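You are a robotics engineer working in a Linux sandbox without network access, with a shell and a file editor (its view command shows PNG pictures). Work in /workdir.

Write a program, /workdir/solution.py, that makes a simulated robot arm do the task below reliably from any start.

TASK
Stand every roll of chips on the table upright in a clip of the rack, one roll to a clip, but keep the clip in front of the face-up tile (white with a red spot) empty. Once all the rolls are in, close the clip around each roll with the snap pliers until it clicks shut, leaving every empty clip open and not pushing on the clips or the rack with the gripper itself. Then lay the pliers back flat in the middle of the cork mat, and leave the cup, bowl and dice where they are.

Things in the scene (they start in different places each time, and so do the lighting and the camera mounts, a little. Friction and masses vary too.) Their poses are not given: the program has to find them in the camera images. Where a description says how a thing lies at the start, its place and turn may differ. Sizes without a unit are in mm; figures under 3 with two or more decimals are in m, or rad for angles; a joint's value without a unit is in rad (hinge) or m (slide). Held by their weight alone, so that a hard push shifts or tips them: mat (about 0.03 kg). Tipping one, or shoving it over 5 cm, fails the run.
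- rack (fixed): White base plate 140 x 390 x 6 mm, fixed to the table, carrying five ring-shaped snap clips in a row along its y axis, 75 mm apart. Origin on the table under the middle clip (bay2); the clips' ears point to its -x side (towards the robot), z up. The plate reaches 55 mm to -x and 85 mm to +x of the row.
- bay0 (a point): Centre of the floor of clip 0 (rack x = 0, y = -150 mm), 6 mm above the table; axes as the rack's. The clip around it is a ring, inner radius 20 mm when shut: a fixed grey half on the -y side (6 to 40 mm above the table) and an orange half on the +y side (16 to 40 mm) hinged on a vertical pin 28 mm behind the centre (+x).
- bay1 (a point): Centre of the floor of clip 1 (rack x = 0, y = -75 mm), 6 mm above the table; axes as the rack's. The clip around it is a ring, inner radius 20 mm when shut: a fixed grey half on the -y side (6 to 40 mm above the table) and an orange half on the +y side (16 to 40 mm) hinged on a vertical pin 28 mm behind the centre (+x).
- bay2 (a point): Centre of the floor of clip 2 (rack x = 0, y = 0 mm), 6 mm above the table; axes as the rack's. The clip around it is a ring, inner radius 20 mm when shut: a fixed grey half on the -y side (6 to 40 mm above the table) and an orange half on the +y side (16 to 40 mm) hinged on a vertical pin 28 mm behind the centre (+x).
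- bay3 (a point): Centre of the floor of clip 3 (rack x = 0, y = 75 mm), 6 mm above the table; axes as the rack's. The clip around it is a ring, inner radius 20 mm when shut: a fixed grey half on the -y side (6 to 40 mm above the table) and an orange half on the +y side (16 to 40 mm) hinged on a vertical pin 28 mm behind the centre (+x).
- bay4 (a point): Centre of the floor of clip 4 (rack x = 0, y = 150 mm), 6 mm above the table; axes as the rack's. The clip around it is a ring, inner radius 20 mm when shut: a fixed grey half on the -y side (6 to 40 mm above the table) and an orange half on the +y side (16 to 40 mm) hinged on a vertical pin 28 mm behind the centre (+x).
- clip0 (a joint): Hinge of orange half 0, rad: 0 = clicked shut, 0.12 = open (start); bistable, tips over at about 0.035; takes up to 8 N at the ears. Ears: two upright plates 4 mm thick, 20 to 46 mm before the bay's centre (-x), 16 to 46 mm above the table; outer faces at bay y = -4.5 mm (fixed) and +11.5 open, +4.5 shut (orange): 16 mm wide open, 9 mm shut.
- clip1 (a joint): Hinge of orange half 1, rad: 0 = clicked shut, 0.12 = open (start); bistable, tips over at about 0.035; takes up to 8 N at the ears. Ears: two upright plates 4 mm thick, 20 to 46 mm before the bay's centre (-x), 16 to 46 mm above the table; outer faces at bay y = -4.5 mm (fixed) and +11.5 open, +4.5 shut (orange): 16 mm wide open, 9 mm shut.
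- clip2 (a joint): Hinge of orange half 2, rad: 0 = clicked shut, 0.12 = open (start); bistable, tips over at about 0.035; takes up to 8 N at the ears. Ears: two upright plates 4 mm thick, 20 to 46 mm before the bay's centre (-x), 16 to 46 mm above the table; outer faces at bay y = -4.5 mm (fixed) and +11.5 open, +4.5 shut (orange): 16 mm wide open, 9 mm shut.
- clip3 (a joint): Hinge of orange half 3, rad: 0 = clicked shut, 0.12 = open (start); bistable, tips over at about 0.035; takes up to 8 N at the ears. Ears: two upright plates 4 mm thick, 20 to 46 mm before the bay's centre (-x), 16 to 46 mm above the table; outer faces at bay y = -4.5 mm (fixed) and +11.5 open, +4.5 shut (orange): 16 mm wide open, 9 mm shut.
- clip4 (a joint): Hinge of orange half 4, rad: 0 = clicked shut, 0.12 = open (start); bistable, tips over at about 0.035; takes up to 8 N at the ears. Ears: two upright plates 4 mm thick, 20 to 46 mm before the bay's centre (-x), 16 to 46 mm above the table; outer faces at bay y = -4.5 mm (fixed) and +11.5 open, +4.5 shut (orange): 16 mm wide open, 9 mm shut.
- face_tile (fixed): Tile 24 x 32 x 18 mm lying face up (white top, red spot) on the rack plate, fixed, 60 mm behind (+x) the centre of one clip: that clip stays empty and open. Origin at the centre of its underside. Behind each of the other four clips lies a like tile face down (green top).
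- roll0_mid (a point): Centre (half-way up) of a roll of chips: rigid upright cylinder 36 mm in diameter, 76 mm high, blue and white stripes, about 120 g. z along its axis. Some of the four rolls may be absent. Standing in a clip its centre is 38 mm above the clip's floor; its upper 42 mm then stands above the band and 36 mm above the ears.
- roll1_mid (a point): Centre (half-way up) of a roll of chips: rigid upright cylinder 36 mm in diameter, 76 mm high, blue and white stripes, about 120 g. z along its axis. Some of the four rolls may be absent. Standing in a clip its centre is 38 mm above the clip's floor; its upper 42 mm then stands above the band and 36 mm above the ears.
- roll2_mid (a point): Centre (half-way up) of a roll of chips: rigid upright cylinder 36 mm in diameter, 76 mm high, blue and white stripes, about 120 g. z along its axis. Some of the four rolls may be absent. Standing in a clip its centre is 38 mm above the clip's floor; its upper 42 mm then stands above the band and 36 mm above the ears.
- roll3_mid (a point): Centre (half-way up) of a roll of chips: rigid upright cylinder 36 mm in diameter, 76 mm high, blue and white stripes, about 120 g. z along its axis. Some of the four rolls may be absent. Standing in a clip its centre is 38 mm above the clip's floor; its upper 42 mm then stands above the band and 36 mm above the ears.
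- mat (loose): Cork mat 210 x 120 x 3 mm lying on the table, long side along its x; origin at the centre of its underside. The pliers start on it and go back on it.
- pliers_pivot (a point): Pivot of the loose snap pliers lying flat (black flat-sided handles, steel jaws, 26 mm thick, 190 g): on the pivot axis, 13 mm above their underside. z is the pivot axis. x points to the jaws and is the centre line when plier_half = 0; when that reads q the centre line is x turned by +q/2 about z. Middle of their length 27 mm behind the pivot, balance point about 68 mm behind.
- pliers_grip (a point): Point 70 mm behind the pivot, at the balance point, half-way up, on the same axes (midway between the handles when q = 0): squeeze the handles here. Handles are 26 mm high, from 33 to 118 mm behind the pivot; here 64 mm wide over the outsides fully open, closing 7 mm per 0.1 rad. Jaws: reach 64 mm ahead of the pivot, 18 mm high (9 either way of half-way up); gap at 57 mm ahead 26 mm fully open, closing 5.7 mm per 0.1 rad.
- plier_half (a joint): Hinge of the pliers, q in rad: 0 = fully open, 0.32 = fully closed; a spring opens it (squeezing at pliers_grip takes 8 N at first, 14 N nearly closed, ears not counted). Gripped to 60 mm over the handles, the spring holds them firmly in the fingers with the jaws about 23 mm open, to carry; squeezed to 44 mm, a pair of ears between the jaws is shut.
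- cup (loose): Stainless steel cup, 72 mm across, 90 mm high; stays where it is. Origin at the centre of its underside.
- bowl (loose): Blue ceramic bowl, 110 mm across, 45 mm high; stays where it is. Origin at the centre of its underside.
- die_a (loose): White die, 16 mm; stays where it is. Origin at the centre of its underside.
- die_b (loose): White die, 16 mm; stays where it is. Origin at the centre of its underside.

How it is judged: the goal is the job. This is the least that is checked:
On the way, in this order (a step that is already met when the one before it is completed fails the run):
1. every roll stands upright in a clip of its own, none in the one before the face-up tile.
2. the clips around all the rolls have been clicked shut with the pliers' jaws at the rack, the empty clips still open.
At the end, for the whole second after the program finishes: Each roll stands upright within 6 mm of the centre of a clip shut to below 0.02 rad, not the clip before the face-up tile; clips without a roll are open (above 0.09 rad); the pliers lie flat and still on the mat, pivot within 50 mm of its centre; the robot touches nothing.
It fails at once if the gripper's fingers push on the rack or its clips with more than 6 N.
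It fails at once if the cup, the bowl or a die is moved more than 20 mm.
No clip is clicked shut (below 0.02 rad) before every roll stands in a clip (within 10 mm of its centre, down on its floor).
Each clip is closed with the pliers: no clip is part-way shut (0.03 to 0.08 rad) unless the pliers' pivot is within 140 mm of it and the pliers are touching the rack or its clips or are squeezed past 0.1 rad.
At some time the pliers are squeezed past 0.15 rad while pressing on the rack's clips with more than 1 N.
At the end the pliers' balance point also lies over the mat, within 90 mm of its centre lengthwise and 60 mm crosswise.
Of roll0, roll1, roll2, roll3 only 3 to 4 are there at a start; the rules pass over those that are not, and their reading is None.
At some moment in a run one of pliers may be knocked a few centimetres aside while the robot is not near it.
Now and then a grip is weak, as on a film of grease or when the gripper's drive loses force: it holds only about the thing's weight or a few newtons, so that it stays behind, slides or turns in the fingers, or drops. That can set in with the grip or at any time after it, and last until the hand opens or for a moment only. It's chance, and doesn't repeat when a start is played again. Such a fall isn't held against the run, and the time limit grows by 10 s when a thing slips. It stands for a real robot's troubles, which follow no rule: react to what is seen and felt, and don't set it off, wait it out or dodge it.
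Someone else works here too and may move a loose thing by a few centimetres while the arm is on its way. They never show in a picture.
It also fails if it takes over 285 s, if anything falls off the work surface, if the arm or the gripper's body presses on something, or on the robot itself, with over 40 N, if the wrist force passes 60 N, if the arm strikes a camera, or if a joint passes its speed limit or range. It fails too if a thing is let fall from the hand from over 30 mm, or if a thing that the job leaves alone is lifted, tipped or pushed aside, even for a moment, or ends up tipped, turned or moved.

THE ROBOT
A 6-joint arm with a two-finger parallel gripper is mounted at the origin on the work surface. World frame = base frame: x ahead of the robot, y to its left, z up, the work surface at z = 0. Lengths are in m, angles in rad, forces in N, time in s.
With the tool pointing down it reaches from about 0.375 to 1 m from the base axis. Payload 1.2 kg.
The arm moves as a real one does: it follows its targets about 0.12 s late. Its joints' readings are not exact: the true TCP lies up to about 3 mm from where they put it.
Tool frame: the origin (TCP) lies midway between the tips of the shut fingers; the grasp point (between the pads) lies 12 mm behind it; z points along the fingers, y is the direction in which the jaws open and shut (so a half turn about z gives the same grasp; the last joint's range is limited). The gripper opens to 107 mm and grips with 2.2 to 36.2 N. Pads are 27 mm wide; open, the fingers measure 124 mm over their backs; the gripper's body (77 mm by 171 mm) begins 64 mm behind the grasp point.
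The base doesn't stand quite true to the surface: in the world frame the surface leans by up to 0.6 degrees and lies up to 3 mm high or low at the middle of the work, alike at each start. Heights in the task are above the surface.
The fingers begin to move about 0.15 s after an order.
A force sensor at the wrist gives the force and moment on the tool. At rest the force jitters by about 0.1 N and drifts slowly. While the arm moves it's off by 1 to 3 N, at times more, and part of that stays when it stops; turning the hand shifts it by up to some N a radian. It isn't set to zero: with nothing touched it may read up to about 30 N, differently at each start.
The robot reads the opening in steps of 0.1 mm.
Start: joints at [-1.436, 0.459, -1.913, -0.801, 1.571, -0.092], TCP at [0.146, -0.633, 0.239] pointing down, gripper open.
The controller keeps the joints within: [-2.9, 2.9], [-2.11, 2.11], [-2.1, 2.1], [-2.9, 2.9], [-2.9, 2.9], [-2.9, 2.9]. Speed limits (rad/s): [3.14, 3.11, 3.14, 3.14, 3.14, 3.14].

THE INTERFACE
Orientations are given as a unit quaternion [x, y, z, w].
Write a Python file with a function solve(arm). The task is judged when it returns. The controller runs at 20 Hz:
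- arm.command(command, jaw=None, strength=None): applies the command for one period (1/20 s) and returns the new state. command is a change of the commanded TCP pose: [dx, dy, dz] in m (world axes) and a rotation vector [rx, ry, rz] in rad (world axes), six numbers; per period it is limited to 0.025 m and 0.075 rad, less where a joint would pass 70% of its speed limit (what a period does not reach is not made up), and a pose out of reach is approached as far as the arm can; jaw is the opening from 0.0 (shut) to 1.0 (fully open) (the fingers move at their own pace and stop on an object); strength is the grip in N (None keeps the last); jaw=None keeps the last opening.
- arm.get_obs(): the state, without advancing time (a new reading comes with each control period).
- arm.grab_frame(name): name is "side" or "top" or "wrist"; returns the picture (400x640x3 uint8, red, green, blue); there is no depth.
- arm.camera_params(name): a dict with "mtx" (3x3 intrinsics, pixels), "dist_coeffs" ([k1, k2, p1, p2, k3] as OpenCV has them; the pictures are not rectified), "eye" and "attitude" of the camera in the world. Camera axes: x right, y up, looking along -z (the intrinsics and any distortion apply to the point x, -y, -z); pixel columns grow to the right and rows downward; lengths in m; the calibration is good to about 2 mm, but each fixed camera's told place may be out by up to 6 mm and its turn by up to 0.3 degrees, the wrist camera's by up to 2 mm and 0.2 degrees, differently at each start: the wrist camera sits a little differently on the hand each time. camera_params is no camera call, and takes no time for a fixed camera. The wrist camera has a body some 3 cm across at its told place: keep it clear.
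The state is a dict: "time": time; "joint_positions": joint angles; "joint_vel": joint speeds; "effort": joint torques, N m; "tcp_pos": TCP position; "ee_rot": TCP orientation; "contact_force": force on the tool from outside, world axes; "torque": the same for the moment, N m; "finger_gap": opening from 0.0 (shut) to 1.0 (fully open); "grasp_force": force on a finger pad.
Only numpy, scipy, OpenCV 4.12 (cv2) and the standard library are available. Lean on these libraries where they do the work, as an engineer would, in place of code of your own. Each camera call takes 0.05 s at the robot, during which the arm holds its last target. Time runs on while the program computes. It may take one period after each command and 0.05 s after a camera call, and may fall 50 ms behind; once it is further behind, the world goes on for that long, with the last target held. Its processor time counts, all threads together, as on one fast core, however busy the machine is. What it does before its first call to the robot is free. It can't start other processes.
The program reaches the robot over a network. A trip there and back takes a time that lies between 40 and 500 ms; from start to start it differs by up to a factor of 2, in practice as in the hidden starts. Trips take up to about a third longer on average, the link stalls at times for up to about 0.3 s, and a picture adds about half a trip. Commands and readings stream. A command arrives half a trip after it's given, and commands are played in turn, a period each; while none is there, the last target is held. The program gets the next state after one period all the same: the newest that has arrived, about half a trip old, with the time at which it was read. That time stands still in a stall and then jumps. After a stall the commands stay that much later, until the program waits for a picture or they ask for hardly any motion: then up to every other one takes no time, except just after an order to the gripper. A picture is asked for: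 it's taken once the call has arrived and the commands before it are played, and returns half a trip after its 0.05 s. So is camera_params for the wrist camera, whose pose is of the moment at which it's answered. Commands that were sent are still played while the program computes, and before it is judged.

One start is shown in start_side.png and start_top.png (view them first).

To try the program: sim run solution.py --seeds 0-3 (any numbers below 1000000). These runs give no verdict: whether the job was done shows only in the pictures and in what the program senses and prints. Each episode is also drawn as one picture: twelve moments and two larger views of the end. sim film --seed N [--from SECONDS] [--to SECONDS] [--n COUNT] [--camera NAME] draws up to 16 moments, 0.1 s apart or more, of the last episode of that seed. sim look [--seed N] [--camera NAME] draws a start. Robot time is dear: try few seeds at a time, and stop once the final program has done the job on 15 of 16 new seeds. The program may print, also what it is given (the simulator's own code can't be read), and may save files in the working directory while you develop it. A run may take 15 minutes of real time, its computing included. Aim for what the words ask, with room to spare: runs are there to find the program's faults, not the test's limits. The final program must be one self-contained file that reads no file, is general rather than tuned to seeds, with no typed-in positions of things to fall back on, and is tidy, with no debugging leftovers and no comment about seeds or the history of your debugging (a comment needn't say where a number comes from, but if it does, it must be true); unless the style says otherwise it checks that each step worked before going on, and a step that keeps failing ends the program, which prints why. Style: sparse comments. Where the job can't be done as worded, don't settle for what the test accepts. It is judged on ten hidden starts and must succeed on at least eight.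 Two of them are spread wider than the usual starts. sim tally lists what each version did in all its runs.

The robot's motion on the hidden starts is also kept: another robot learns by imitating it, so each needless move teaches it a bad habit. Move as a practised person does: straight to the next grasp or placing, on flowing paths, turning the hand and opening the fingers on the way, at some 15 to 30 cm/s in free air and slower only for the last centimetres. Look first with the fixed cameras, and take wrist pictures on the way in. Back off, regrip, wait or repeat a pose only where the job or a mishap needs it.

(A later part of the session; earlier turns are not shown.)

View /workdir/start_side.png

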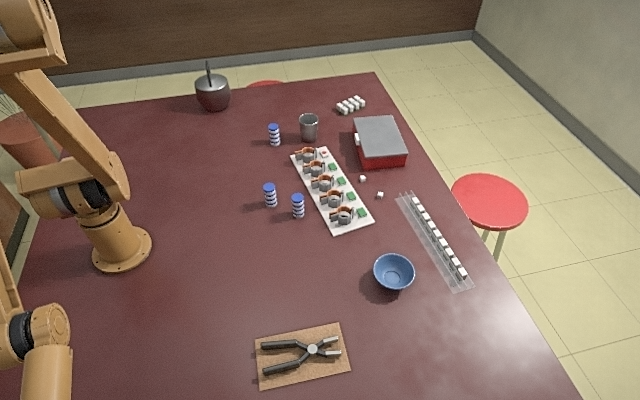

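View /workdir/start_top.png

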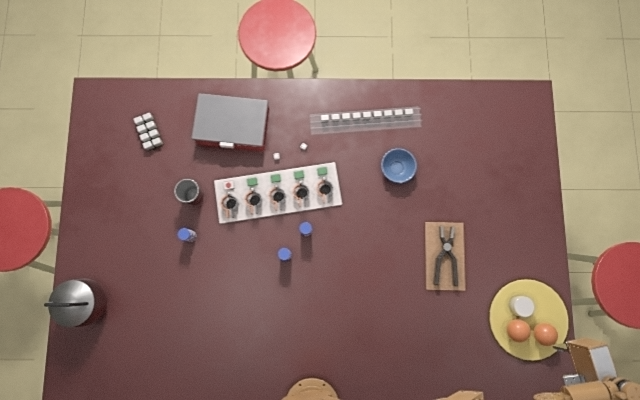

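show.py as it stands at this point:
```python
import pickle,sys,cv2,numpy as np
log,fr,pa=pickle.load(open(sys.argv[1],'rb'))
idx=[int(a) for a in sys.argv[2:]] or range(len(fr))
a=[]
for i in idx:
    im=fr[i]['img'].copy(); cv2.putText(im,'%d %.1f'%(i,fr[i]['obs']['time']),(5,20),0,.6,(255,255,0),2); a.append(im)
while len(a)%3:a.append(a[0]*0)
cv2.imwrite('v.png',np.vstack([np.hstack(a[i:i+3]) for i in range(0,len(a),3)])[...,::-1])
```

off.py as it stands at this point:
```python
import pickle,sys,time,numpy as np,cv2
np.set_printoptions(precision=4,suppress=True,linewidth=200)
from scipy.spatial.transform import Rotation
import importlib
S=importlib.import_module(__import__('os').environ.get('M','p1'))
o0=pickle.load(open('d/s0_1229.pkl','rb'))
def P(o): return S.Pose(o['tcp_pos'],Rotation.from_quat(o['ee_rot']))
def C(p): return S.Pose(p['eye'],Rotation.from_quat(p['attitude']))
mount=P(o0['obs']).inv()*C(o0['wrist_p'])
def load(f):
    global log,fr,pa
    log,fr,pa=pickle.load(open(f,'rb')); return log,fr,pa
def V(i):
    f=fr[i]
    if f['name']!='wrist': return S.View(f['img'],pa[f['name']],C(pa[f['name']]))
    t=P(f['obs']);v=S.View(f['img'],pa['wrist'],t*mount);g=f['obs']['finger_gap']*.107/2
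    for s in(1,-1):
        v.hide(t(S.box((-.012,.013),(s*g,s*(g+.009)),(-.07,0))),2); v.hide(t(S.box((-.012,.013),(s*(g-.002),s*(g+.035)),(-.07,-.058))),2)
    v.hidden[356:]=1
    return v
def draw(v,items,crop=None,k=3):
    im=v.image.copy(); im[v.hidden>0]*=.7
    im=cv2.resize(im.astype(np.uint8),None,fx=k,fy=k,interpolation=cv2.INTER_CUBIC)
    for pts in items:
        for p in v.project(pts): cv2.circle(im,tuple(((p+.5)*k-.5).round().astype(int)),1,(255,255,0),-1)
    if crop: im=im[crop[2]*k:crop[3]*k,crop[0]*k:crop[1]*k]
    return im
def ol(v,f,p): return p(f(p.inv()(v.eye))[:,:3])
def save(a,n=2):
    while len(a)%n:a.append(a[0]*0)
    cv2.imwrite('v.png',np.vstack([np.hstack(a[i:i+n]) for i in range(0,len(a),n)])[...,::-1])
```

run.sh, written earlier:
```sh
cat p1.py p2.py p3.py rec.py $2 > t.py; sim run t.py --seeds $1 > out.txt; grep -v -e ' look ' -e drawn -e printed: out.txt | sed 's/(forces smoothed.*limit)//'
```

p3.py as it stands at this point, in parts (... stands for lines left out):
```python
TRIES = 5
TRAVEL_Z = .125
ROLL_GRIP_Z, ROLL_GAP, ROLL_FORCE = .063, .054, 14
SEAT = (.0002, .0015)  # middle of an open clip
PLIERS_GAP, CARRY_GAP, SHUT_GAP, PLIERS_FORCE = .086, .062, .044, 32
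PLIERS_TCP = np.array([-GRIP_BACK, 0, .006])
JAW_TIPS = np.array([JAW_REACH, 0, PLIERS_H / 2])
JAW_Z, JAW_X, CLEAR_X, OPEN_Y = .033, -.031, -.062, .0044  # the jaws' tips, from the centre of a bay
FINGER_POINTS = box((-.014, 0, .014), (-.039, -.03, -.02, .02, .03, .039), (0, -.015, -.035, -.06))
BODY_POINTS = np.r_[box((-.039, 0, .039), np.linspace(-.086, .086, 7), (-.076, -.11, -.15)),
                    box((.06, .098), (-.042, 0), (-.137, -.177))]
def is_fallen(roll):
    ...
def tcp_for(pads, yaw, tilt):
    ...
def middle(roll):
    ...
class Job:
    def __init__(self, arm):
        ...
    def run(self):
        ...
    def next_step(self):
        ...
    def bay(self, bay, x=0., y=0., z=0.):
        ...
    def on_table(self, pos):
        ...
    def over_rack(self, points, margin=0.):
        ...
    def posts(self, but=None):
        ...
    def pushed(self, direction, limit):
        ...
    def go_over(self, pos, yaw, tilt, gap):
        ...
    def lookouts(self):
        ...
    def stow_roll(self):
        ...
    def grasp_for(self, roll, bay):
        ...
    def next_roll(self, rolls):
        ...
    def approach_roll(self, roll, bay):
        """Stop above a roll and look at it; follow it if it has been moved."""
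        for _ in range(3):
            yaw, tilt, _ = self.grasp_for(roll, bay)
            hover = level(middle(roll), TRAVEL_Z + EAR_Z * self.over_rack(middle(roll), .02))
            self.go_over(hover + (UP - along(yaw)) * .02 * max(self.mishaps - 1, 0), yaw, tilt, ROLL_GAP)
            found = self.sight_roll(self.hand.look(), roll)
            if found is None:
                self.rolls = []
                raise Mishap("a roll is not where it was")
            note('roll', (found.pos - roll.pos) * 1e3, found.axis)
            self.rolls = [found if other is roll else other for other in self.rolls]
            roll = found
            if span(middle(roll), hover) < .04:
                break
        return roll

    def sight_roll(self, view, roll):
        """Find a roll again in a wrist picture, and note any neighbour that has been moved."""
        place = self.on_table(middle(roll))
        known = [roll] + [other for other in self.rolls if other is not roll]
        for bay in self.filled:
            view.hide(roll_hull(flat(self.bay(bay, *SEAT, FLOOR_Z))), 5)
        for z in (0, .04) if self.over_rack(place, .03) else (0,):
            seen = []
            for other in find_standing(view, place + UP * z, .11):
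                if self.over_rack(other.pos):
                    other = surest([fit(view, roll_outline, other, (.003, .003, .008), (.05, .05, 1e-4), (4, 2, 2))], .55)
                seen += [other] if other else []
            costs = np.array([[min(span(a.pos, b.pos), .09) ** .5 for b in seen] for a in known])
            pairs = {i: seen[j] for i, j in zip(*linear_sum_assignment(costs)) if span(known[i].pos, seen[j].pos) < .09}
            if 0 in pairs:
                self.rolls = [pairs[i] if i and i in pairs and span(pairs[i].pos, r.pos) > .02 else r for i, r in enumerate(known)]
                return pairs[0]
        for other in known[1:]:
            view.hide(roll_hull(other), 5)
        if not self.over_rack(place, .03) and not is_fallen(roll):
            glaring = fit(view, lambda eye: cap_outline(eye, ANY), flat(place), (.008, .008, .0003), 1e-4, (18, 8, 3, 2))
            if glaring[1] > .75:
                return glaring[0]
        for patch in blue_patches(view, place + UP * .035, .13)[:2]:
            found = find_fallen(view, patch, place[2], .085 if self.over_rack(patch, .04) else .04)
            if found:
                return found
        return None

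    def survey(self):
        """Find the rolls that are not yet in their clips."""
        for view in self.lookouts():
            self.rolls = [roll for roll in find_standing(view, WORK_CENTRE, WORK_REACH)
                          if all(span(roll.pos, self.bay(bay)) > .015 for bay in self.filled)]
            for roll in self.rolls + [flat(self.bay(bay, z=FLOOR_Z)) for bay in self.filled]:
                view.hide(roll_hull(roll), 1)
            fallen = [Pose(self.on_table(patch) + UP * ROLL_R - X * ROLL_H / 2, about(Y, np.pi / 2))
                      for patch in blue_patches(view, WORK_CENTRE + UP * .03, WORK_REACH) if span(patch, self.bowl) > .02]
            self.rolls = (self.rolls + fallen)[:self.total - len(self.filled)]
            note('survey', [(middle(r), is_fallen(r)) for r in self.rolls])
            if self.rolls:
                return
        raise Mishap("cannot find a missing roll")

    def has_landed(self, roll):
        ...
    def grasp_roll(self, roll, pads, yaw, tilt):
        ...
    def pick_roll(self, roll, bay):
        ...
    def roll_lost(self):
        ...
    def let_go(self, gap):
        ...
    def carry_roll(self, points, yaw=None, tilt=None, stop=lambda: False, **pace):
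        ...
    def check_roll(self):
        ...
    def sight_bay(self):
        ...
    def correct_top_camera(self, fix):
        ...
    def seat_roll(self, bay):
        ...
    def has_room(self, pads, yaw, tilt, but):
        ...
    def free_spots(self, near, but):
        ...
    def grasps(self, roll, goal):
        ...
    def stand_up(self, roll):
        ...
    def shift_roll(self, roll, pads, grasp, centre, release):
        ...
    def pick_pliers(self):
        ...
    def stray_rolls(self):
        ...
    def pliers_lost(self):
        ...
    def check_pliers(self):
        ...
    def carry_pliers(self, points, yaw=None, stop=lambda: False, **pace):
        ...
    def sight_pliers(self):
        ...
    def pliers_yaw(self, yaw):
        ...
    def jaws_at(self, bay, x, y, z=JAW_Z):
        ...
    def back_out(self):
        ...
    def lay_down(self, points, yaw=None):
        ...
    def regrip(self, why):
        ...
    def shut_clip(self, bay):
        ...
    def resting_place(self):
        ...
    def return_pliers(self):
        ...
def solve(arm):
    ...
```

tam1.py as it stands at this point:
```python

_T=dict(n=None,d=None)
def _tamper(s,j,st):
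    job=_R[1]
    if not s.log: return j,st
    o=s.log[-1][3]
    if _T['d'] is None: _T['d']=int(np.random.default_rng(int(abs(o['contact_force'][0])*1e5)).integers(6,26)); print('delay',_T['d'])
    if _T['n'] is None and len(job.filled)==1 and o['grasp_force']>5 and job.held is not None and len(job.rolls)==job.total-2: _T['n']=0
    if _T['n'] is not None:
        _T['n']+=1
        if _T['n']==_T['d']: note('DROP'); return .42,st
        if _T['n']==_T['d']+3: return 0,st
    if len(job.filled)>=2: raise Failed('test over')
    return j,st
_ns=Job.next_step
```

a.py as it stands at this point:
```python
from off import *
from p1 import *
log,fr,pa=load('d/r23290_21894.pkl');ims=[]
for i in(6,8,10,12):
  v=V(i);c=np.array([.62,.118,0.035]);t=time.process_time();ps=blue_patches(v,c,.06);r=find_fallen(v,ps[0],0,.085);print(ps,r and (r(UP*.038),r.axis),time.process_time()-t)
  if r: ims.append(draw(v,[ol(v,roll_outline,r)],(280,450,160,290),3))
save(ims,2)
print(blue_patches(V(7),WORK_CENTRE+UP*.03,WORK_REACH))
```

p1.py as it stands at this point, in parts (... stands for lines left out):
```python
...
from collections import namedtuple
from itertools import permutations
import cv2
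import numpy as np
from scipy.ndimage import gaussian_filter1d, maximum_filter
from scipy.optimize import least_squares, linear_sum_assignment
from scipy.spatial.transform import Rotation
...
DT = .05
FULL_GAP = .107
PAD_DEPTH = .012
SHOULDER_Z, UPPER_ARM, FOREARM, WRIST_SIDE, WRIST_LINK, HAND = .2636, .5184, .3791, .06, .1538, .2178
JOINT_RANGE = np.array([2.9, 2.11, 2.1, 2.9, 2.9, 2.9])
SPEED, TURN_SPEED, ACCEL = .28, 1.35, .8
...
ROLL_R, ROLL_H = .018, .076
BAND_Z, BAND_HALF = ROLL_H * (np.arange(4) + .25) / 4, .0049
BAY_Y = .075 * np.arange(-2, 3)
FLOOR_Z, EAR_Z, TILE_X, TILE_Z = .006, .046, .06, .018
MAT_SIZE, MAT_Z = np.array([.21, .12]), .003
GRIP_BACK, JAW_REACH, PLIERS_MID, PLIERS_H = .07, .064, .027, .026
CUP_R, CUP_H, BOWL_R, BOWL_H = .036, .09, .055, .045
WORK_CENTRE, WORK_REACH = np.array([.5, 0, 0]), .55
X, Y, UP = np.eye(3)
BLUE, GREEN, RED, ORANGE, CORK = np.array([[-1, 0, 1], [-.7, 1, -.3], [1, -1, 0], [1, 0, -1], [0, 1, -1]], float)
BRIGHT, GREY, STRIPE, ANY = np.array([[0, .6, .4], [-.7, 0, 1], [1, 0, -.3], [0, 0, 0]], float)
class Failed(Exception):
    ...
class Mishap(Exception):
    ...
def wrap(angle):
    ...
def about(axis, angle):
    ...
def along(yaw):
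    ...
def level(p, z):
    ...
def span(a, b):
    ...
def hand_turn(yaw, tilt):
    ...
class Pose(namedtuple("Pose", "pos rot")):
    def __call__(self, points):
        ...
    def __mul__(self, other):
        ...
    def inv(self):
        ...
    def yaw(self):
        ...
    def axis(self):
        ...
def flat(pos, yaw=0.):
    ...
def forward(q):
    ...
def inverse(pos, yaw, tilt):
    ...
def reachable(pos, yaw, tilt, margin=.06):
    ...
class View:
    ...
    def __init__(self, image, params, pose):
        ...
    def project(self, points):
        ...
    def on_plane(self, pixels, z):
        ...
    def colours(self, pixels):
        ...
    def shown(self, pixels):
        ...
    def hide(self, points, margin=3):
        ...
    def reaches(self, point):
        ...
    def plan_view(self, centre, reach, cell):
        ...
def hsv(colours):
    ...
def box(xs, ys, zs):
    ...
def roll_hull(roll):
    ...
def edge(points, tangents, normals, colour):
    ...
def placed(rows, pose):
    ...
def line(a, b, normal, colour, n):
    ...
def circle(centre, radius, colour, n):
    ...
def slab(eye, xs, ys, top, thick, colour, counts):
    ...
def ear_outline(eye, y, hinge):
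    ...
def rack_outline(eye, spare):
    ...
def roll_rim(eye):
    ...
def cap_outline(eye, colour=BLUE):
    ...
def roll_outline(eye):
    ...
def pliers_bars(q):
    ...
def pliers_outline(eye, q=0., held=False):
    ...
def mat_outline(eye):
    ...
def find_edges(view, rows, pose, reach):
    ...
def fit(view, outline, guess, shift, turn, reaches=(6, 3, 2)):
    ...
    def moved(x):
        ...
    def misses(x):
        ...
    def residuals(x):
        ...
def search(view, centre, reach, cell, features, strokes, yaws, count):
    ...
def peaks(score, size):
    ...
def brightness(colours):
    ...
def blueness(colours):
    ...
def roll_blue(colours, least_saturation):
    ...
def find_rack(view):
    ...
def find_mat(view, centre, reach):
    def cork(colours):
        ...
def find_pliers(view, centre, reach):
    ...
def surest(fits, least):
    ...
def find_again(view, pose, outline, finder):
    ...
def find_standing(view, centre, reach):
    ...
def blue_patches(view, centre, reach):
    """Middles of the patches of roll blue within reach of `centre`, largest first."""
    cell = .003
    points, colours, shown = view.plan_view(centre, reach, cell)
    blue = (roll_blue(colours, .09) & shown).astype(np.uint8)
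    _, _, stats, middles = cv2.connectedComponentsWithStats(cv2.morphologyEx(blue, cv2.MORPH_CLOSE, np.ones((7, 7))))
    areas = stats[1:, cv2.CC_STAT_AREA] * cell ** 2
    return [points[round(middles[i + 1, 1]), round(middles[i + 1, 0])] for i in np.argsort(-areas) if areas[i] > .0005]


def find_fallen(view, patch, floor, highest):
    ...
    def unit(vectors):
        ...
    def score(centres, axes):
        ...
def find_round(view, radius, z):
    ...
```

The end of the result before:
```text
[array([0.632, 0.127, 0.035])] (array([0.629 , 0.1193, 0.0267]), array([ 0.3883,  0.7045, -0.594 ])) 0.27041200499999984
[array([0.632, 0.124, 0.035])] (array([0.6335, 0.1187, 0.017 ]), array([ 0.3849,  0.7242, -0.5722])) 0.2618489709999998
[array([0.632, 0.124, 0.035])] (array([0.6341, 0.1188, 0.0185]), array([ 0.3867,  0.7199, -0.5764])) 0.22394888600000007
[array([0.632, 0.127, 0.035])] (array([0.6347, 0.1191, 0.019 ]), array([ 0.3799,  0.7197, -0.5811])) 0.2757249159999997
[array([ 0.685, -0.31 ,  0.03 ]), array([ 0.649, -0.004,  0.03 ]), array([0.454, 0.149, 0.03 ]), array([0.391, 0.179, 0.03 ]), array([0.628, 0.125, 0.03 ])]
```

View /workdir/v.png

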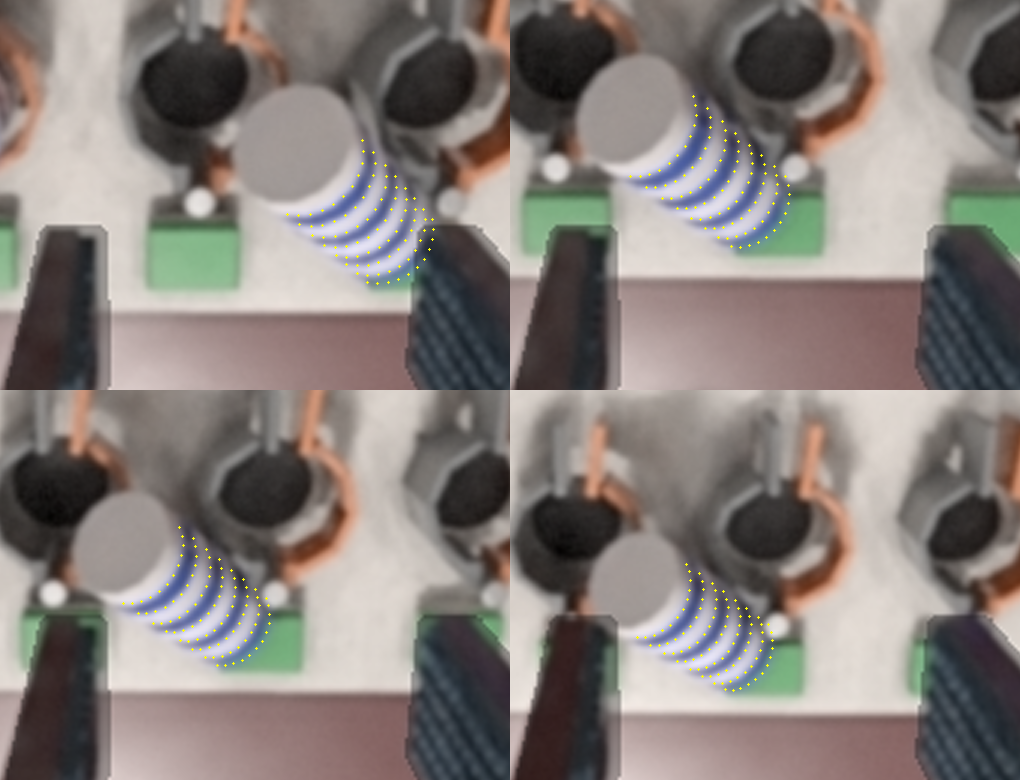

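```bash
cd /workdir; python3 - <<'E'
def rep(s,a,b):
    assert a in s,a
    return s.replace(a,b)
s=open('p3.py').read()
s=rep(s,'''            found = find_fallen(view, patch, place[2], .085 if self.over_rack(patch, .04) else .04)
            if found:
                return found
        return None
''','''            found = find_fallen(view, patch, place[2], .085 if self.over_rack(patch, .04) else .04)
            if found:
                return self.with_depth(view, found)
        return None

    def with_depth(self, view, roll):
        """One picture says little about how high a fallen roll lies: go by the table, or by a second picture."""
        hand, centre = self.hand, middle(roll)
        floor = self.on_table(centre)[2]
        if not self.over_rack(centre, .04) and abs(roll.axis[2]) < .2:
            rot = Rotation.align_vectors([level(roll.axis, 0)], [UP])[0]
            return Pose(view.on_plane(view.project(centre), floor + ROLL_R)[0], rot) * flat(-UP * ROLL_H / 2)
        hand.move([level(centre - along(hand.yaw) * .07, hand.pos[2])])
        second = hand.look()
        again = find_fallen(second, view.on_plane(view.project(centre), floor + .045)[0], floor, .085)
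        if again is None:
            return None
        rays = np.column_stack([centre - view.eye, second.eye - middle(again)])
        centre = view.eye + rays[:, 0] * np.linalg.lstsq(rays, second.eye - view.eye)[0][0]
        return Pose(centre, roll.rot) * flat(-UP * ROLL_H / 2)
''')
s=rep(s,'''            if span(middle(roll), hover) < .04:
                break''','''            if is_fallen(roll) or span(roll.pos, self.hand.pos) < .04:
                break''')
s=rep(s,"note('roll', (found.pos - roll.pos) * 1e3, found.axis)","note('roll', (found.pos - roll.pos) * 1e3, middle(found), found.axis)")
open('p3.py','w').write(s)
E
sed -i 's/integers(6,26)/integers(10,17)/' tam1.py; sh run.sh 7,11,12,13,14,15 tam1.py | grep -v -e ' held ' -e ' shift ' -e ' rack '
```

```text
seed 7: ran (30.67 s, 0.72 s of it while the program computed)
  peaks : {'wrist_N': 2.24, 'joint_speed': 0.36}; upsets: ['pliers knocked at 11.9 s']
    delay 14
    6.5 #2 roll [ 0.2469 -0.0068 -0.3277] [ 0.4471 -0.1076  0.0377] [0. 0. 1.]
    12.5 #4 roll [-0.5018  1.8883 -1.2355] [0.5156 0.0373 0.0368] [0. 0. 1.]
    14.8 #4 DROP
    15.7 s: a roll slipped from the fingers
    16.6 s: a roll is not where it was
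    19.2 #7 survey [(array([0.3903, 0.1714, 0.038 ]), np.False_), (array([0.4517, 0.1437, 0.038 ]), np.False_)]
    22.0 #8 roll [ 2.1602  3.3023 -0.4776] [0.3924 0.1747 0.0375] [0. 0. 1.]
    Stopped: test over
    26.9 #9 END
    LOG /workdir/d/r23443_26755.pkl
seed 11: ran (46.09 s, 1.18 s of it while the program computed)
  peaks : {'wrist_N': 9.05, 'joint_speed': 0.46}; upsets: ['pliers knocked at 26.2 s']
    delay 10
    6.8 #2 roll [ 7.8502 -0.5325 -0.3986] [ 0.5473 -0.0745  0.0376] [0. 0. 1.]
    12.5 #4 roll [-0.6997  1.7427 -2.545 ] [ 0.4789 -0.0166  0.0355] [0. 0. 1.]
    14.4 #4 DROP
    15.0 s: a roll slipped from the fingers
    15.8 #5 roll [-20.7575 -45.3605  17.4337] [ 0.5477 -0.0464  0.0157] [ 0.708  -0.7062  0.    ]
    15.8 #5 shift_roll [ 0.5477 -0.0464  0.0177] (np.float64(-0.7841373831137826), np.float64(1.1102230246251565e-16)) [ 0.5439 -0.1103  0.0152] (np.float64(1.7999999999999996), np.float64(-1.1102230246251565e-16))
    26.3 #6 roll [ 0.8523  0.9379 -0.9869] [ 0.5448 -0.1093  0.0152] [-0.2261  0.9741  0.    ]
    26.3 #6 shift_roll [ 0.5448 -0.1093  0.0212] (np.float64(-1.3427407481501668), np.float64(0.7853981633974483)) [ 0.5096 -0.1033  0.0351] (np.float64(1.7999999999999996), np.float64(-0.7853981633974483))
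    37.7 #7 roll [ 1.6199  2.2253 -0.1501] [ 0.5113 -0.1011  0.0349] [0. 0. 1.]
    Stopped: test over
    42.5 #8 END
    LOG /workdir/d/r23459_26754.pkl
seed 12: ran (36.0 s, 1.03 s of it while the program computed)
  peaks : {'wrist_N': 2.42, 'joint_speed': 0.6}; upsets: ['pliers knocked at 9.8 s']
    delay 16
    6.5 #2 roll [-1.4122 -6.5162 -0.3259] [ 0.479  -0.153   0.0377] [0. 0. 1.]
    12.4 #4 roll [ 0.087   0.9957 -0.1949] [0.4342 0.0497 0.0378] [0. 0. 1.]
    14.5 #4 DROP
    15.2 s: a roll slipped from the fingers
    16.1 s: a roll is not where it was
    18.8 #7 survey [(array([0.4567, 0.3859, 0.038 ]), np.False_), (array([0.3583, 0.2203, 0.038 ]), np.False_), (array([ 0.163 , -0.421 ,  0.0152]), np.True_)]
    20.5 s: a roll is not where it was
    22.1 #9 survey [(array([0.4567, 0.3858, 0.038 ]), np.False_), (array([0.3584, 0.2203, 0.038 ]), np.False_), (array([ 0.166 , -0.427 ,  0.0152]), np.True_)]
    23.9 s: a roll is not where it was
    25.4 #11 survey [(array([0.4567, 0.3858, 0.038 ]), np.False_), (array([0.3583, 0.2204, 0.038 ]), np.False_), (array([ 0.163 , -0.424 ,  0.0152]), np.True_)]
    27.2 s: a roll is not where it was
    28.6 #13 survey [(array([0.4567, 0.3858, 0.038 ]), np.False_), (array([0.3583, 0.2205, 0.038 ]), np.False_), (array([ 0.163 , -0.427 ,  0.0152]), np.True_)]
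    30.5 s: a roll is not where it was
    Stopped: a step keeps failing: a roll is not where it was
    30.4 #14 END
    LOG /workdir/d/r23447_26756.pkl
seed 13: ran (51.21 s, 1.5 s of it while the program computed)
  peaks : {'wrist_N': 2.0, 'joint_speed': 0.52}; upsets: ['roll0 was moved 32 mm at 5.9 s', 'pliers knocked at 49.3 s']
    delay 13
    6.9 #2 roll [-22.3976 -30.4527  -0.2155] [0.4156 0.0626 0.0378] [-0. -0.  1.]
    13.6 #4 roll [ 1.358  -0.8109  1.3134] [0.4527 0.2963 0.0393] [0. 0. 1.]
    15.6 #4 DROP
    16.1 s: a roll slipped from the fingers
    16.9 #5 roll [-38.3322 122.9987  19.403 ] [0.5559 0.3924 0.0208] [ 0.9364  0.351  -0.    ]
    16.9 #5 shift_roll [0.5334 0.384  0.0228] (np.float64(0.35865619649161495), np.float64(-1.1102230246251565e-16)) [0.512  0.2932 0.0197] (np.float64(-1.8), np.float64(1.1102230246251565e-16))
    19.9 s: the fingers did not close on the roll
    21.5 #6 roll [-48.6542 137.0771   1.4089] [0.5073 0.5293 0.0222] [ 0.938   0.3466 -0.    ]
    21.5 #6 shift_roll [0.5073 0.5293 0.0242] (np.float64(0.3539727088861027), np.float64(0.2999999999999997)) [0.4513 0.2584 0.0194] (np.float64(-1.35), np.float64(0.29999999999999993))
    31.6 #7 roll [-1.1665 -0.8943 -1.0075] [0.4506 0.2576 0.0194] [ 0.2315 -0.9728  0.    ]
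    31.6 #7 shift_roll [0.4506 0.2576 0.0254] (np.float64(-1.3371349368391288), np.float64(-0.7853981633974482)) [0.4513 0.2584 0.0394] (np.float64(1.3499999999999994), np.float64(0.7853981633974482))
    42.6 #8 roll [ 1.6254 -0.0015  2.086 ] [0.398  0.3564 0.0401] [0. 0. 1.]
    Stopped: test over
    47.4 #9 END
    LOG /workdir/d/r23460_26757.pkl
seed 14: ran (25.11 s, 0.51 s of it while the program computed)
  peaks : {'wrist_N': 1.77, 'joint_speed': 0.35}; upsets: ['pliers knocked at 18.7 s']
    delay 10
    6.5 #2 roll [ 2.693  -5.7662 -0.32  ] [ 0.4249 -0.0696  0.0377] [0. 0. 1.]
    12.6 #4 roll [-0.089   1.6861 -1.4807] [0.4249 0.0349 0.0365] [0. 0. 1.]
    14.6 #4 DROP
    15.1 s: a roll slipped from the fingers
    15.9 #5 roll [-40.7714 -19.7628  -0.0508] [0.4506 0.0457 0.037 ] [-0. -0.  1.]
    16.9 #6 roll [ 0.8877  0.7472 -0.3482] [0.4514 0.0464 0.0366] [0. 0. 1.]
    Stopped: test over
    21.4 #7 END
    LOG /workdir/d/r23468_28876.pkl
seed 15: ran (46.93 s, 1.23 s of it while the program computed)
  peaks : {'wrist_N': 6.29, 'joint_speed': 0.44}; upsets: ['pliers knocked at 27.4 s']
    delay 16
    6.7 #2 roll [ 1.4412 -6.5185 -0.2933] [ 0.4511 -0.0276  0.0377] [0. 0. 1.]
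    12.9 #4 roll [ 0.0541  1.2462 -0.0974] [0.4813 0.117  0.0379] [0. 0. 1.]
    15.2 #4 DROP
    16.0 s: a roll slipped from the fingers
    18.0 #7 roll [-68.6996  19.0726  20.891 ] [0.5827 0.1613 0.0411] [0.8158 0.2625 0.5153]
    18.0 #7 shift_roll [0.6023 0.1676 0.0635] (np.float64(0.31131924395273963), np.float64(-2.220446049250313e-16)) [0.5163 0.0623 0.018 ] (np.float64(-1.8), np.float64(-0.541343998169746))
    28.0 #8 roll [-0.4589  0.5496 -0.9949] [0.516  0.0627 0.018 ] [-0.2209 -0.9753  0.    ]
    28.0 #8 shift_roll [0.516  0.0627 0.024 ] (np.float64(-1.7935047139274942), np.float64(-0.7853981633974482)) [0.5163 0.0623 0.038 ] (np.float64(0.8999999999999997), np.float64(0.7853981633974482))
    38.9 #9 roll [ 0.4737  1.0991 -0.1827] [0.5167 0.0633 0.0378] [0. 0. 1.]
    Stopped: test over
    43.3 #10 END
    LOG /workdir/d/r23504_29131.pkl
6 run
```

```bash
cd /workdir; python3 show.py d/r23443_26755.pkl 5 6 7;  cp v.png v1.png; python3 show.py d/r23447_26756.pkl 5 6 7 8 13 16; python3 -c "
import cv2,numpy as np;cv2.imwrite('v.png',np.vstack([cv2.imread('v1.png'),cv2.imread('v.png')]))"
```

View /workdir/v.png

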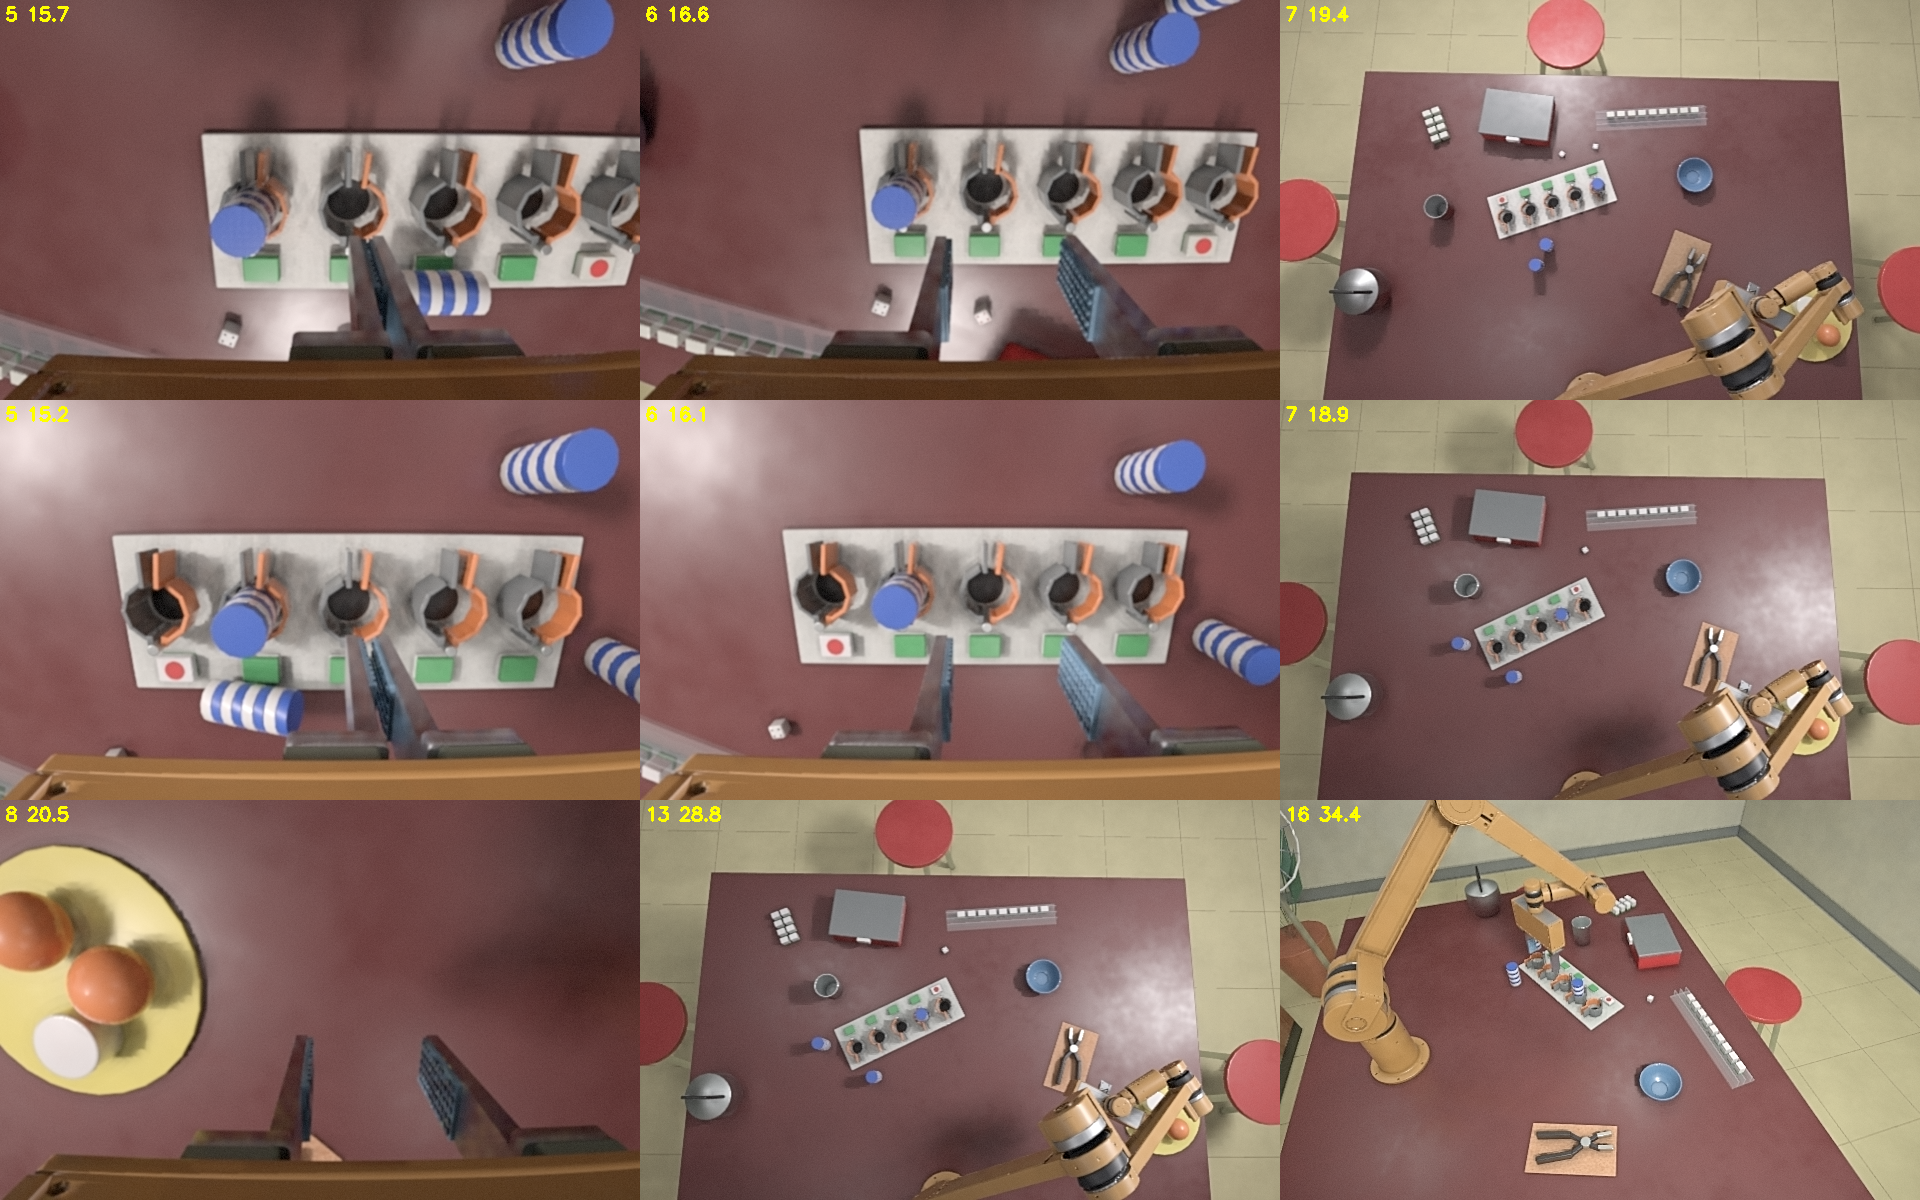

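```bash
cd /workdir; sed -i 's/blue = (roll_blue(colours, .09) & shown)/blue = (roll_blue(colours, .09) \& (colours @ BLUE > 18) \& shown)/' p1.py
python3 - <<'E'
from off import *
from p1 import *
for f,i in(('d/r23290_21894.pkl',7),('d/r23447_26756.pkl',7),('d/r23447_26756.pkl',13)):
    load(f);print(blue_patches(V(i),WORK_CENTRE+UP*.03,WORK_REACH))
E
cat > tam2.py <<'E'

_T=dict(n=0,d=None,weak=False,done=set())
def _tamper(s,j,st):
    job=_R[1]
    if not s.log: return j,st
    o=s.log[-1][3]
    if _T['d'] is None: _T['d']=int(np.random.default_rng(int(abs(o['contact_force'][0])*1e5)).integers(10,36)); print('delay',_T['d'])
    pl=len(job.filled)==job.total and job.held is not None
    if _T['weak']:
        if j is not None and j*.107>.07: _T['weak']=False; return j,32
        return j,_T['weak']
    if pl and len(job.shut)==1 and 'w' not in _T['done'] and j is not None and j*.107<.05:
        _T['done'].add('w'); _T['weak']=(4,10,16)[_T['d']%3]; note('WEAK',_T['weak']); return j,_T['weak']
    for key,cond in (('a',pl and not job.shut),('b',pl and job.shut==job.filled)):
        if cond and key not in _T['done']:
            _T['n']+=1
            if _T['n']==_T['d']: note('DROP'); return .66,st
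            if _T['n']==_T['d']+4: _T['done'].add(key); _T['n']=0; return .062/.107,st
    return j,st
E
sh run.sh 9,10,1 tam2.py | grep -v -e ' held ' -e ' shift ' -e ' rack ' -e ' roll '
```

```text
[array([ 0.688, -0.31 ,  0.03 ]), array([ 0.649, -0.004,  0.03 ]), array([0.391, 0.179, 0.03 ]), array([0.454, 0.149, 0.03 ]), array([0.631, 0.125, 0.03 ])]
[array([ 0.679, -0.298,  0.03 ]), array([0.553, 0.086, 0.03 ]), array([0.46 , 0.404, 0.03 ]), array([0.361, 0.233, 0.03 ])]
[array([ 0.676, -0.298,  0.03 ]), array([0.556, 0.086, 0.03 ]), array([0.46 , 0.404, 0.03 ]), array([0.361, 0.233, 0.03 ])]
seed 9: ran (63.19 s, 1.08 s of it while the program computed)
  peaks : {'wrist_N': 19.55, 'joint_speed': 0.37}; upsets: ['roll0 was moved 22 mm at 6.0 s', 'pliers knocked at 59.8 s']
    delay 18
    25.6 #8 pliers [ 0.4803 -0.2521  0.0007] 0.1523 [-0.003 -0.     1.   ] mat [ 0.456  -0.249  -0.0018] 0.1314 True
    25.6 #9 check [array([-0.0016, -0.0002]), array([-0.0018, -0.0754]), array([0.0007, 0.1505])] {1, 2, 4}
    28.5 #9 DROP
    29.4 s: the pliers slipped from the fingers
    30.8 #11 pliers [ 0.4934 -0.0672 -0.0006] 0.4341 [-0.0032 -0.0018  1.    ] mat [ 0.456  -0.249  -0.0018] 0.1314 False
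    30.8 #12 check [array([-0.0015, -0.0002]), array([-0.0019, -0.0758]), array([0.0005, 0.1506])] {1, 2, 4}
    34.2 #13 in hand 0.8785 [-0.0858 -0.5413  0.2057] [0.0027 0.0024 0.0018] tip [-134.4446   -0.3376   -6.8871]
    35.6 #13   sq 1 45.017 22.6866 [ 0.5362 -0.8591 -0.8509]
    35.9 #14 in hand 0.7453 [ 0.1162 -0.9781 -0.5811] [-0.0001  0.0015  0.0115] tip [-134.6269    0.5624   -6.2161]
    37.4 #14 WEAK 4
    38.4 #14   sq 2 66.8399 4.0449 [0.152  2.1045 0.2041]
    38.7 #15 in hand 0.5981 [ 0.1478 -0.1352 -0.5212] [-0.0032  0.0019  0.0098] tip [-134.6651    1.2148   -6.2285]
    40.0 s: the grip on the pliers is too weak
    41.5 #16 pliers [0.4503 0.0254 0.0002] 0.4431 [-0.0017 -0.0008  1.    ] mat [ 0.456  -0.249  -0.0018] 0.1314 False
    44.4 #17 in hand 0.787 [ 0.1094 -0.4231  0.089 ] [0.0004 0.002  0.0013] tip [-134.635    -0.2549   -6.8212]
    45.8 #17   sq 2 45.017 22.2642 [ 0.426  -1.0843 -0.2677]
    46.1 #18 in hand 0.6952 [ 0.4501 -0.9828 -0.5219] [-0.0004  0.0009  0.0113] tip [-134.9531    0.5404   -6.3568]
    48.3 #18   sq 4 45.017 22.1027 [ 1.1139  1.2605 -0.3084]
    48.6 #19 in hand 0.7264 [ 0.4225 -0.9038 -0.2897] [-0.0035  0.0007  0.0103] tip [-134.9238    0.5158   -6.6192]
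    49.5 #19 DROP
    50.2 s: the pliers slipped from the fingers
    51.6 #20 pliers [ 0.4379  0.0026 -0.0011] 0.2275 [-0.0036 -0.0003  1.    ] mat [ 0.456  -0.249  -0.0018] 0.1314 False
    52.8 #21 pliers [0.4377 0.003  0.    ] 0.2252 [-0.0023 -0.0005  1.    ] mat [ 0.456  -0.249  -0.0018] 0.1314 False
    56.3 #22 in hand 0.7407 [ 0.1484 -0.4396  0.347 ] [0.003  0.0031 0.0019] tip [-134.6882   -0.2222   -6.9285]
    56.3 #22 mat [ 0.0025  0.0181 -0.1599]
    58.4 #23 end [0.0261 0.0006 0.0025]
    58.4 #23 END
    LOG /workdir/d/r23589_2614.pkl
seed 10: ran (68.92 s, 1.26 s of it while the program computed)
  peaks : {'wrist_N': 10.32, 'joint_speed': 0.35}; upsets: ['pliers knocked at 65.0 s']
    delay 24
    28.4 #9 pliers [ 0.4978 -0.3766 -0.0022] -0.6629 [ 0.0004 -0.0001  1.    ] mat [ 0.4751 -0.3587 -0.0045] -0.5701 True
    28.4 #10 check [array([0.0005, 0.076 ]), array([-0.0013, -0.0747]), array([0.0001, 0.152 ])] {1, 3, 4}
    31.6 #10 DROP
    32.3 s: the pliers slipped from the fingers
    33.7 #11 pliers [ 0.405  -0.1136 -0.0024] -0.4771 [-0.0042  0.0017  1.    ] mat [ 0.4751 -0.3587 -0.0045] -0.5701 False
    34.9 #12 pliers [ 0.4057 -0.1145 -0.0033] -0.4756 [-0.0025  0.0013  1.    ] mat [ 0.4751 -0.3587 -0.0045] -0.5701 False
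    34.9 #13 check [array([0.0002, 0.0758]), array([-0.0013, -0.0746]), array([0.0005, 0.1521])] {1, 3, 4}
    38.4 #14 in hand 0.7664 [-0.491   0.2062  0.0194] [-0.0015  0.0002 -0.0012] tip [-134.0121    0.0598   -6.9873]
    39.7 #14   sq 1 45.017 25.8844 [0.0465 0.3464 0.3939]
    40.0 #15 in hand 0.6574 [-0.3114 -0.5201  0.0121] [ 0.0008 -0.0005  0.0048] tip [-134.1801    0.1158   -7.0843]
    41.8 #15 WEAK 4
    42.9 #15   sq 3 66.4972 4.0259 [-0.4823  1.4821  0.8964]
    43.1 #16 in hand 0.7407 [-0.4305 -0.2998 -0.166 ] [-0.0013  0.     -0.0042] tip [-134.069    -0.844    -6.8279]
    44.4 s: the grip on the pliers is too weak
    45.9 #17 pliers [ 0.4694  0.1925 -0.0005] -0.3511 [-0.0021  0.0008  1.    ] mat [ 0.4751 -0.3587 -0.0045] -0.5701 False
    48.9 #18 in hand 0.7075 [ 0.7055  0.2054 -0.4848] [ 0.0005 -0.0005 -0.0011] tip [-135.1988    0.0566   -6.5831]
    50.2 #18   sq 3 45.017 24.1216 [-1.0579  0.4468 -1.1252]
    50.5 #19 in hand 0.6132 [ 0.8114 -0.6319 -0.3009] [-0.0006 -0.001   0.0044] tip [-135.2967   -0.0385   -6.8369]
    52.5 #19   sq 4 45.017 24.0909 [-0.5259 -0.1917 -0.0341]
    52.8 #20 in hand 0.6604 [ 0.8039 -0.8415 -0.1334] [-0.0019 -0.0015  0.0016] tip [-135.2844   -0.6082   -7.0643]
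    54.0 #20 DROP
    54.7 s: the pliers slipped from the fingers
    56.0 #21 pliers [ 0.3933  0.0505 -0.0012] -0.4527 [-0.0026  0.0037  1.    ] mat [ 0.4751 -0.3587 -0.0045] -0.5701 False
    57.3 #22 pliers [ 0.3944  0.0511 -0.001 ] -0.4559 [-0.0025  0.0014  1.    ] mat [ 0.4751 -0.3587 -0.0045] -0.5701 False
    61.5 #23 in hand 0.8411 [-0.026  -0.0576 -0.1883] [ 0.0023  0.0013 -0.0007] tip [-134.4902   -0.175    -6.6424]
    61.5 #23 mat [ 0.1273 -0.2308  0.2897]
    63.6 #24 end [ 0.0257 -0.0002  0.0035]
    63.6 #24 END
    LOG /workdir/d/r23598_2615.pkl
seed 1: ran (65.93 s, 1.89 s of it while the program computed)
  peaks : {'wrist_N': 13.34, 'joint_speed': 0.38}; upsets: ['pliers knocked at 62.4 s']
    delay 22
    26.2 #8 pliers [ 0.5173 -0.3111 -0.0001] 0.1359 [-0.0016  0.0003  1.    ] mat [ 0.4902 -0.3177 -0.0031] 0.0668 True
    26.2 #9 check [array([0.001 , 0.0746]), array([0.0002, 0.1497]), array([-0.0002,  0.    ])] {2, 3, 4}
    29.4 #9 DROP
    30.1 s: the pliers slipped from the fingers
    31.6 #10 pliers [ 0.4977 -0.0831 -0.0017] 0.1309 [-0.0018 -0.0014  1.    ] mat [ 0.4902 -0.3177 -0.0031] 0.0668 False
    32.8 #11 pliers [ 0.4972 -0.0832 -0.0006] 0.1354 [-0.0039 -0.0008  1.    ] mat [ 0.4902 -0.3177 -0.0031] 0.0668 False
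    32.8 #12 check [array([0.0009, 0.0749]), array([-0.0003, -0.    ]), array([0.0003, 0.1493])] {2, 3, 4}
    36.3 #13 in hand 0.7944 [-0.2816 -0.0341 -0.779 ] [-0.0012 -0.001  -0.0011] tip [-134.2055   -0.16     -6.3526]
    37.7 #13   sq 2 45.2455 21.8824 [ 0.2601 -0.1332 -0.0162]
    38.0 #14 in hand 0.6604 [-0.1368 -0.9472 -0.4523] [-0.001  -0.0008  0.0066] tip [-134.3493   -0.0529   -6.6607]
    39.5 #14 WEAK 10
    40.5 #14   sq 3 58.4992 10.2574 [ 0.3295  3.7648 -0.138 ]
    40.8 #15 in hand 0.7925 [ 0.4411  0.2269 -0.5774] [ 0.0005 -0.0014  0.0316] tip [-134.8559    4.4477   -6.6147]
    42.1 s: the grip on the pliers is too weak
    43.6 #16 pliers [0.4831 0.0851 0.0008] 0.2636 [-0.0036 -0.0011  1.    ] mat [ 0.4902 -0.3177 -0.0031] 0.0668 False
    46.7 #17 in hand 0.7664 [ 0.1633 -0.0402 -0.8846] [-0.0003 -0.0009 -0.0014] tip [-134.6508   -0.2267   -6.2427]
    48.1 #17   sq 3 45.2455 21.1284 [ 0.1956 -0.6712  0.4136]
    48.4 #18 in hand 0.5472 [ 0.1761 -1.1207 -0.3031] [-0.0006 -0.0012  0.0055] tip [-134.6579   -0.3809   -6.8629]
    48.4 #18 in hand 0.7672 [ 2.2185  0.9647 -6.5743] [-0.002  -0.0201 -0.0036] tip [-136.4294    0.5112   -3.1166]
    50.3 #18   sq 4 45.2455 20.8132 [-0.1896 -1.1366 -0.284 ]
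    50.6 #19 in hand 0.6509 [ 0.4018 -0.9818 -0.3446] [-0.0008 -0.0011  0.0117] tip [-134.8788    0.5999   -6.7959]
    51.8 #19 DROP
    52.5 s: the pliers slipped from the fingers
    53.8 #20 pliers [ 0.4924 -0.071  -0.0004] 0.0562 [-0.0035  0.0009  1.    ] mat [ 0.4902 -0.3177 -0.0031] 0.0668 False
    55.0 #21 pliers [ 0.4931 -0.0703 -0.0005] 0.0536 [-0.0042 -0.0006  1.    ] mat [ 0.4902 -0.3177 -0.0031] 0.0668 False
    58.7 #22 in hand 0.8491 [-0.3686 -0.1836 -0.2316] [0.0029 0.0014 0.0023] tip [-134.1494    0.0841   -6.5792]
    58.7 #22 mat [-0.0848 -0.2482 -0.1015]
    60.8 #23 end [0.0255 0.0004 0.0047]
    60.8 #23 END
    LOG /workdir/d/r23591_2617.pkl
3 run
```

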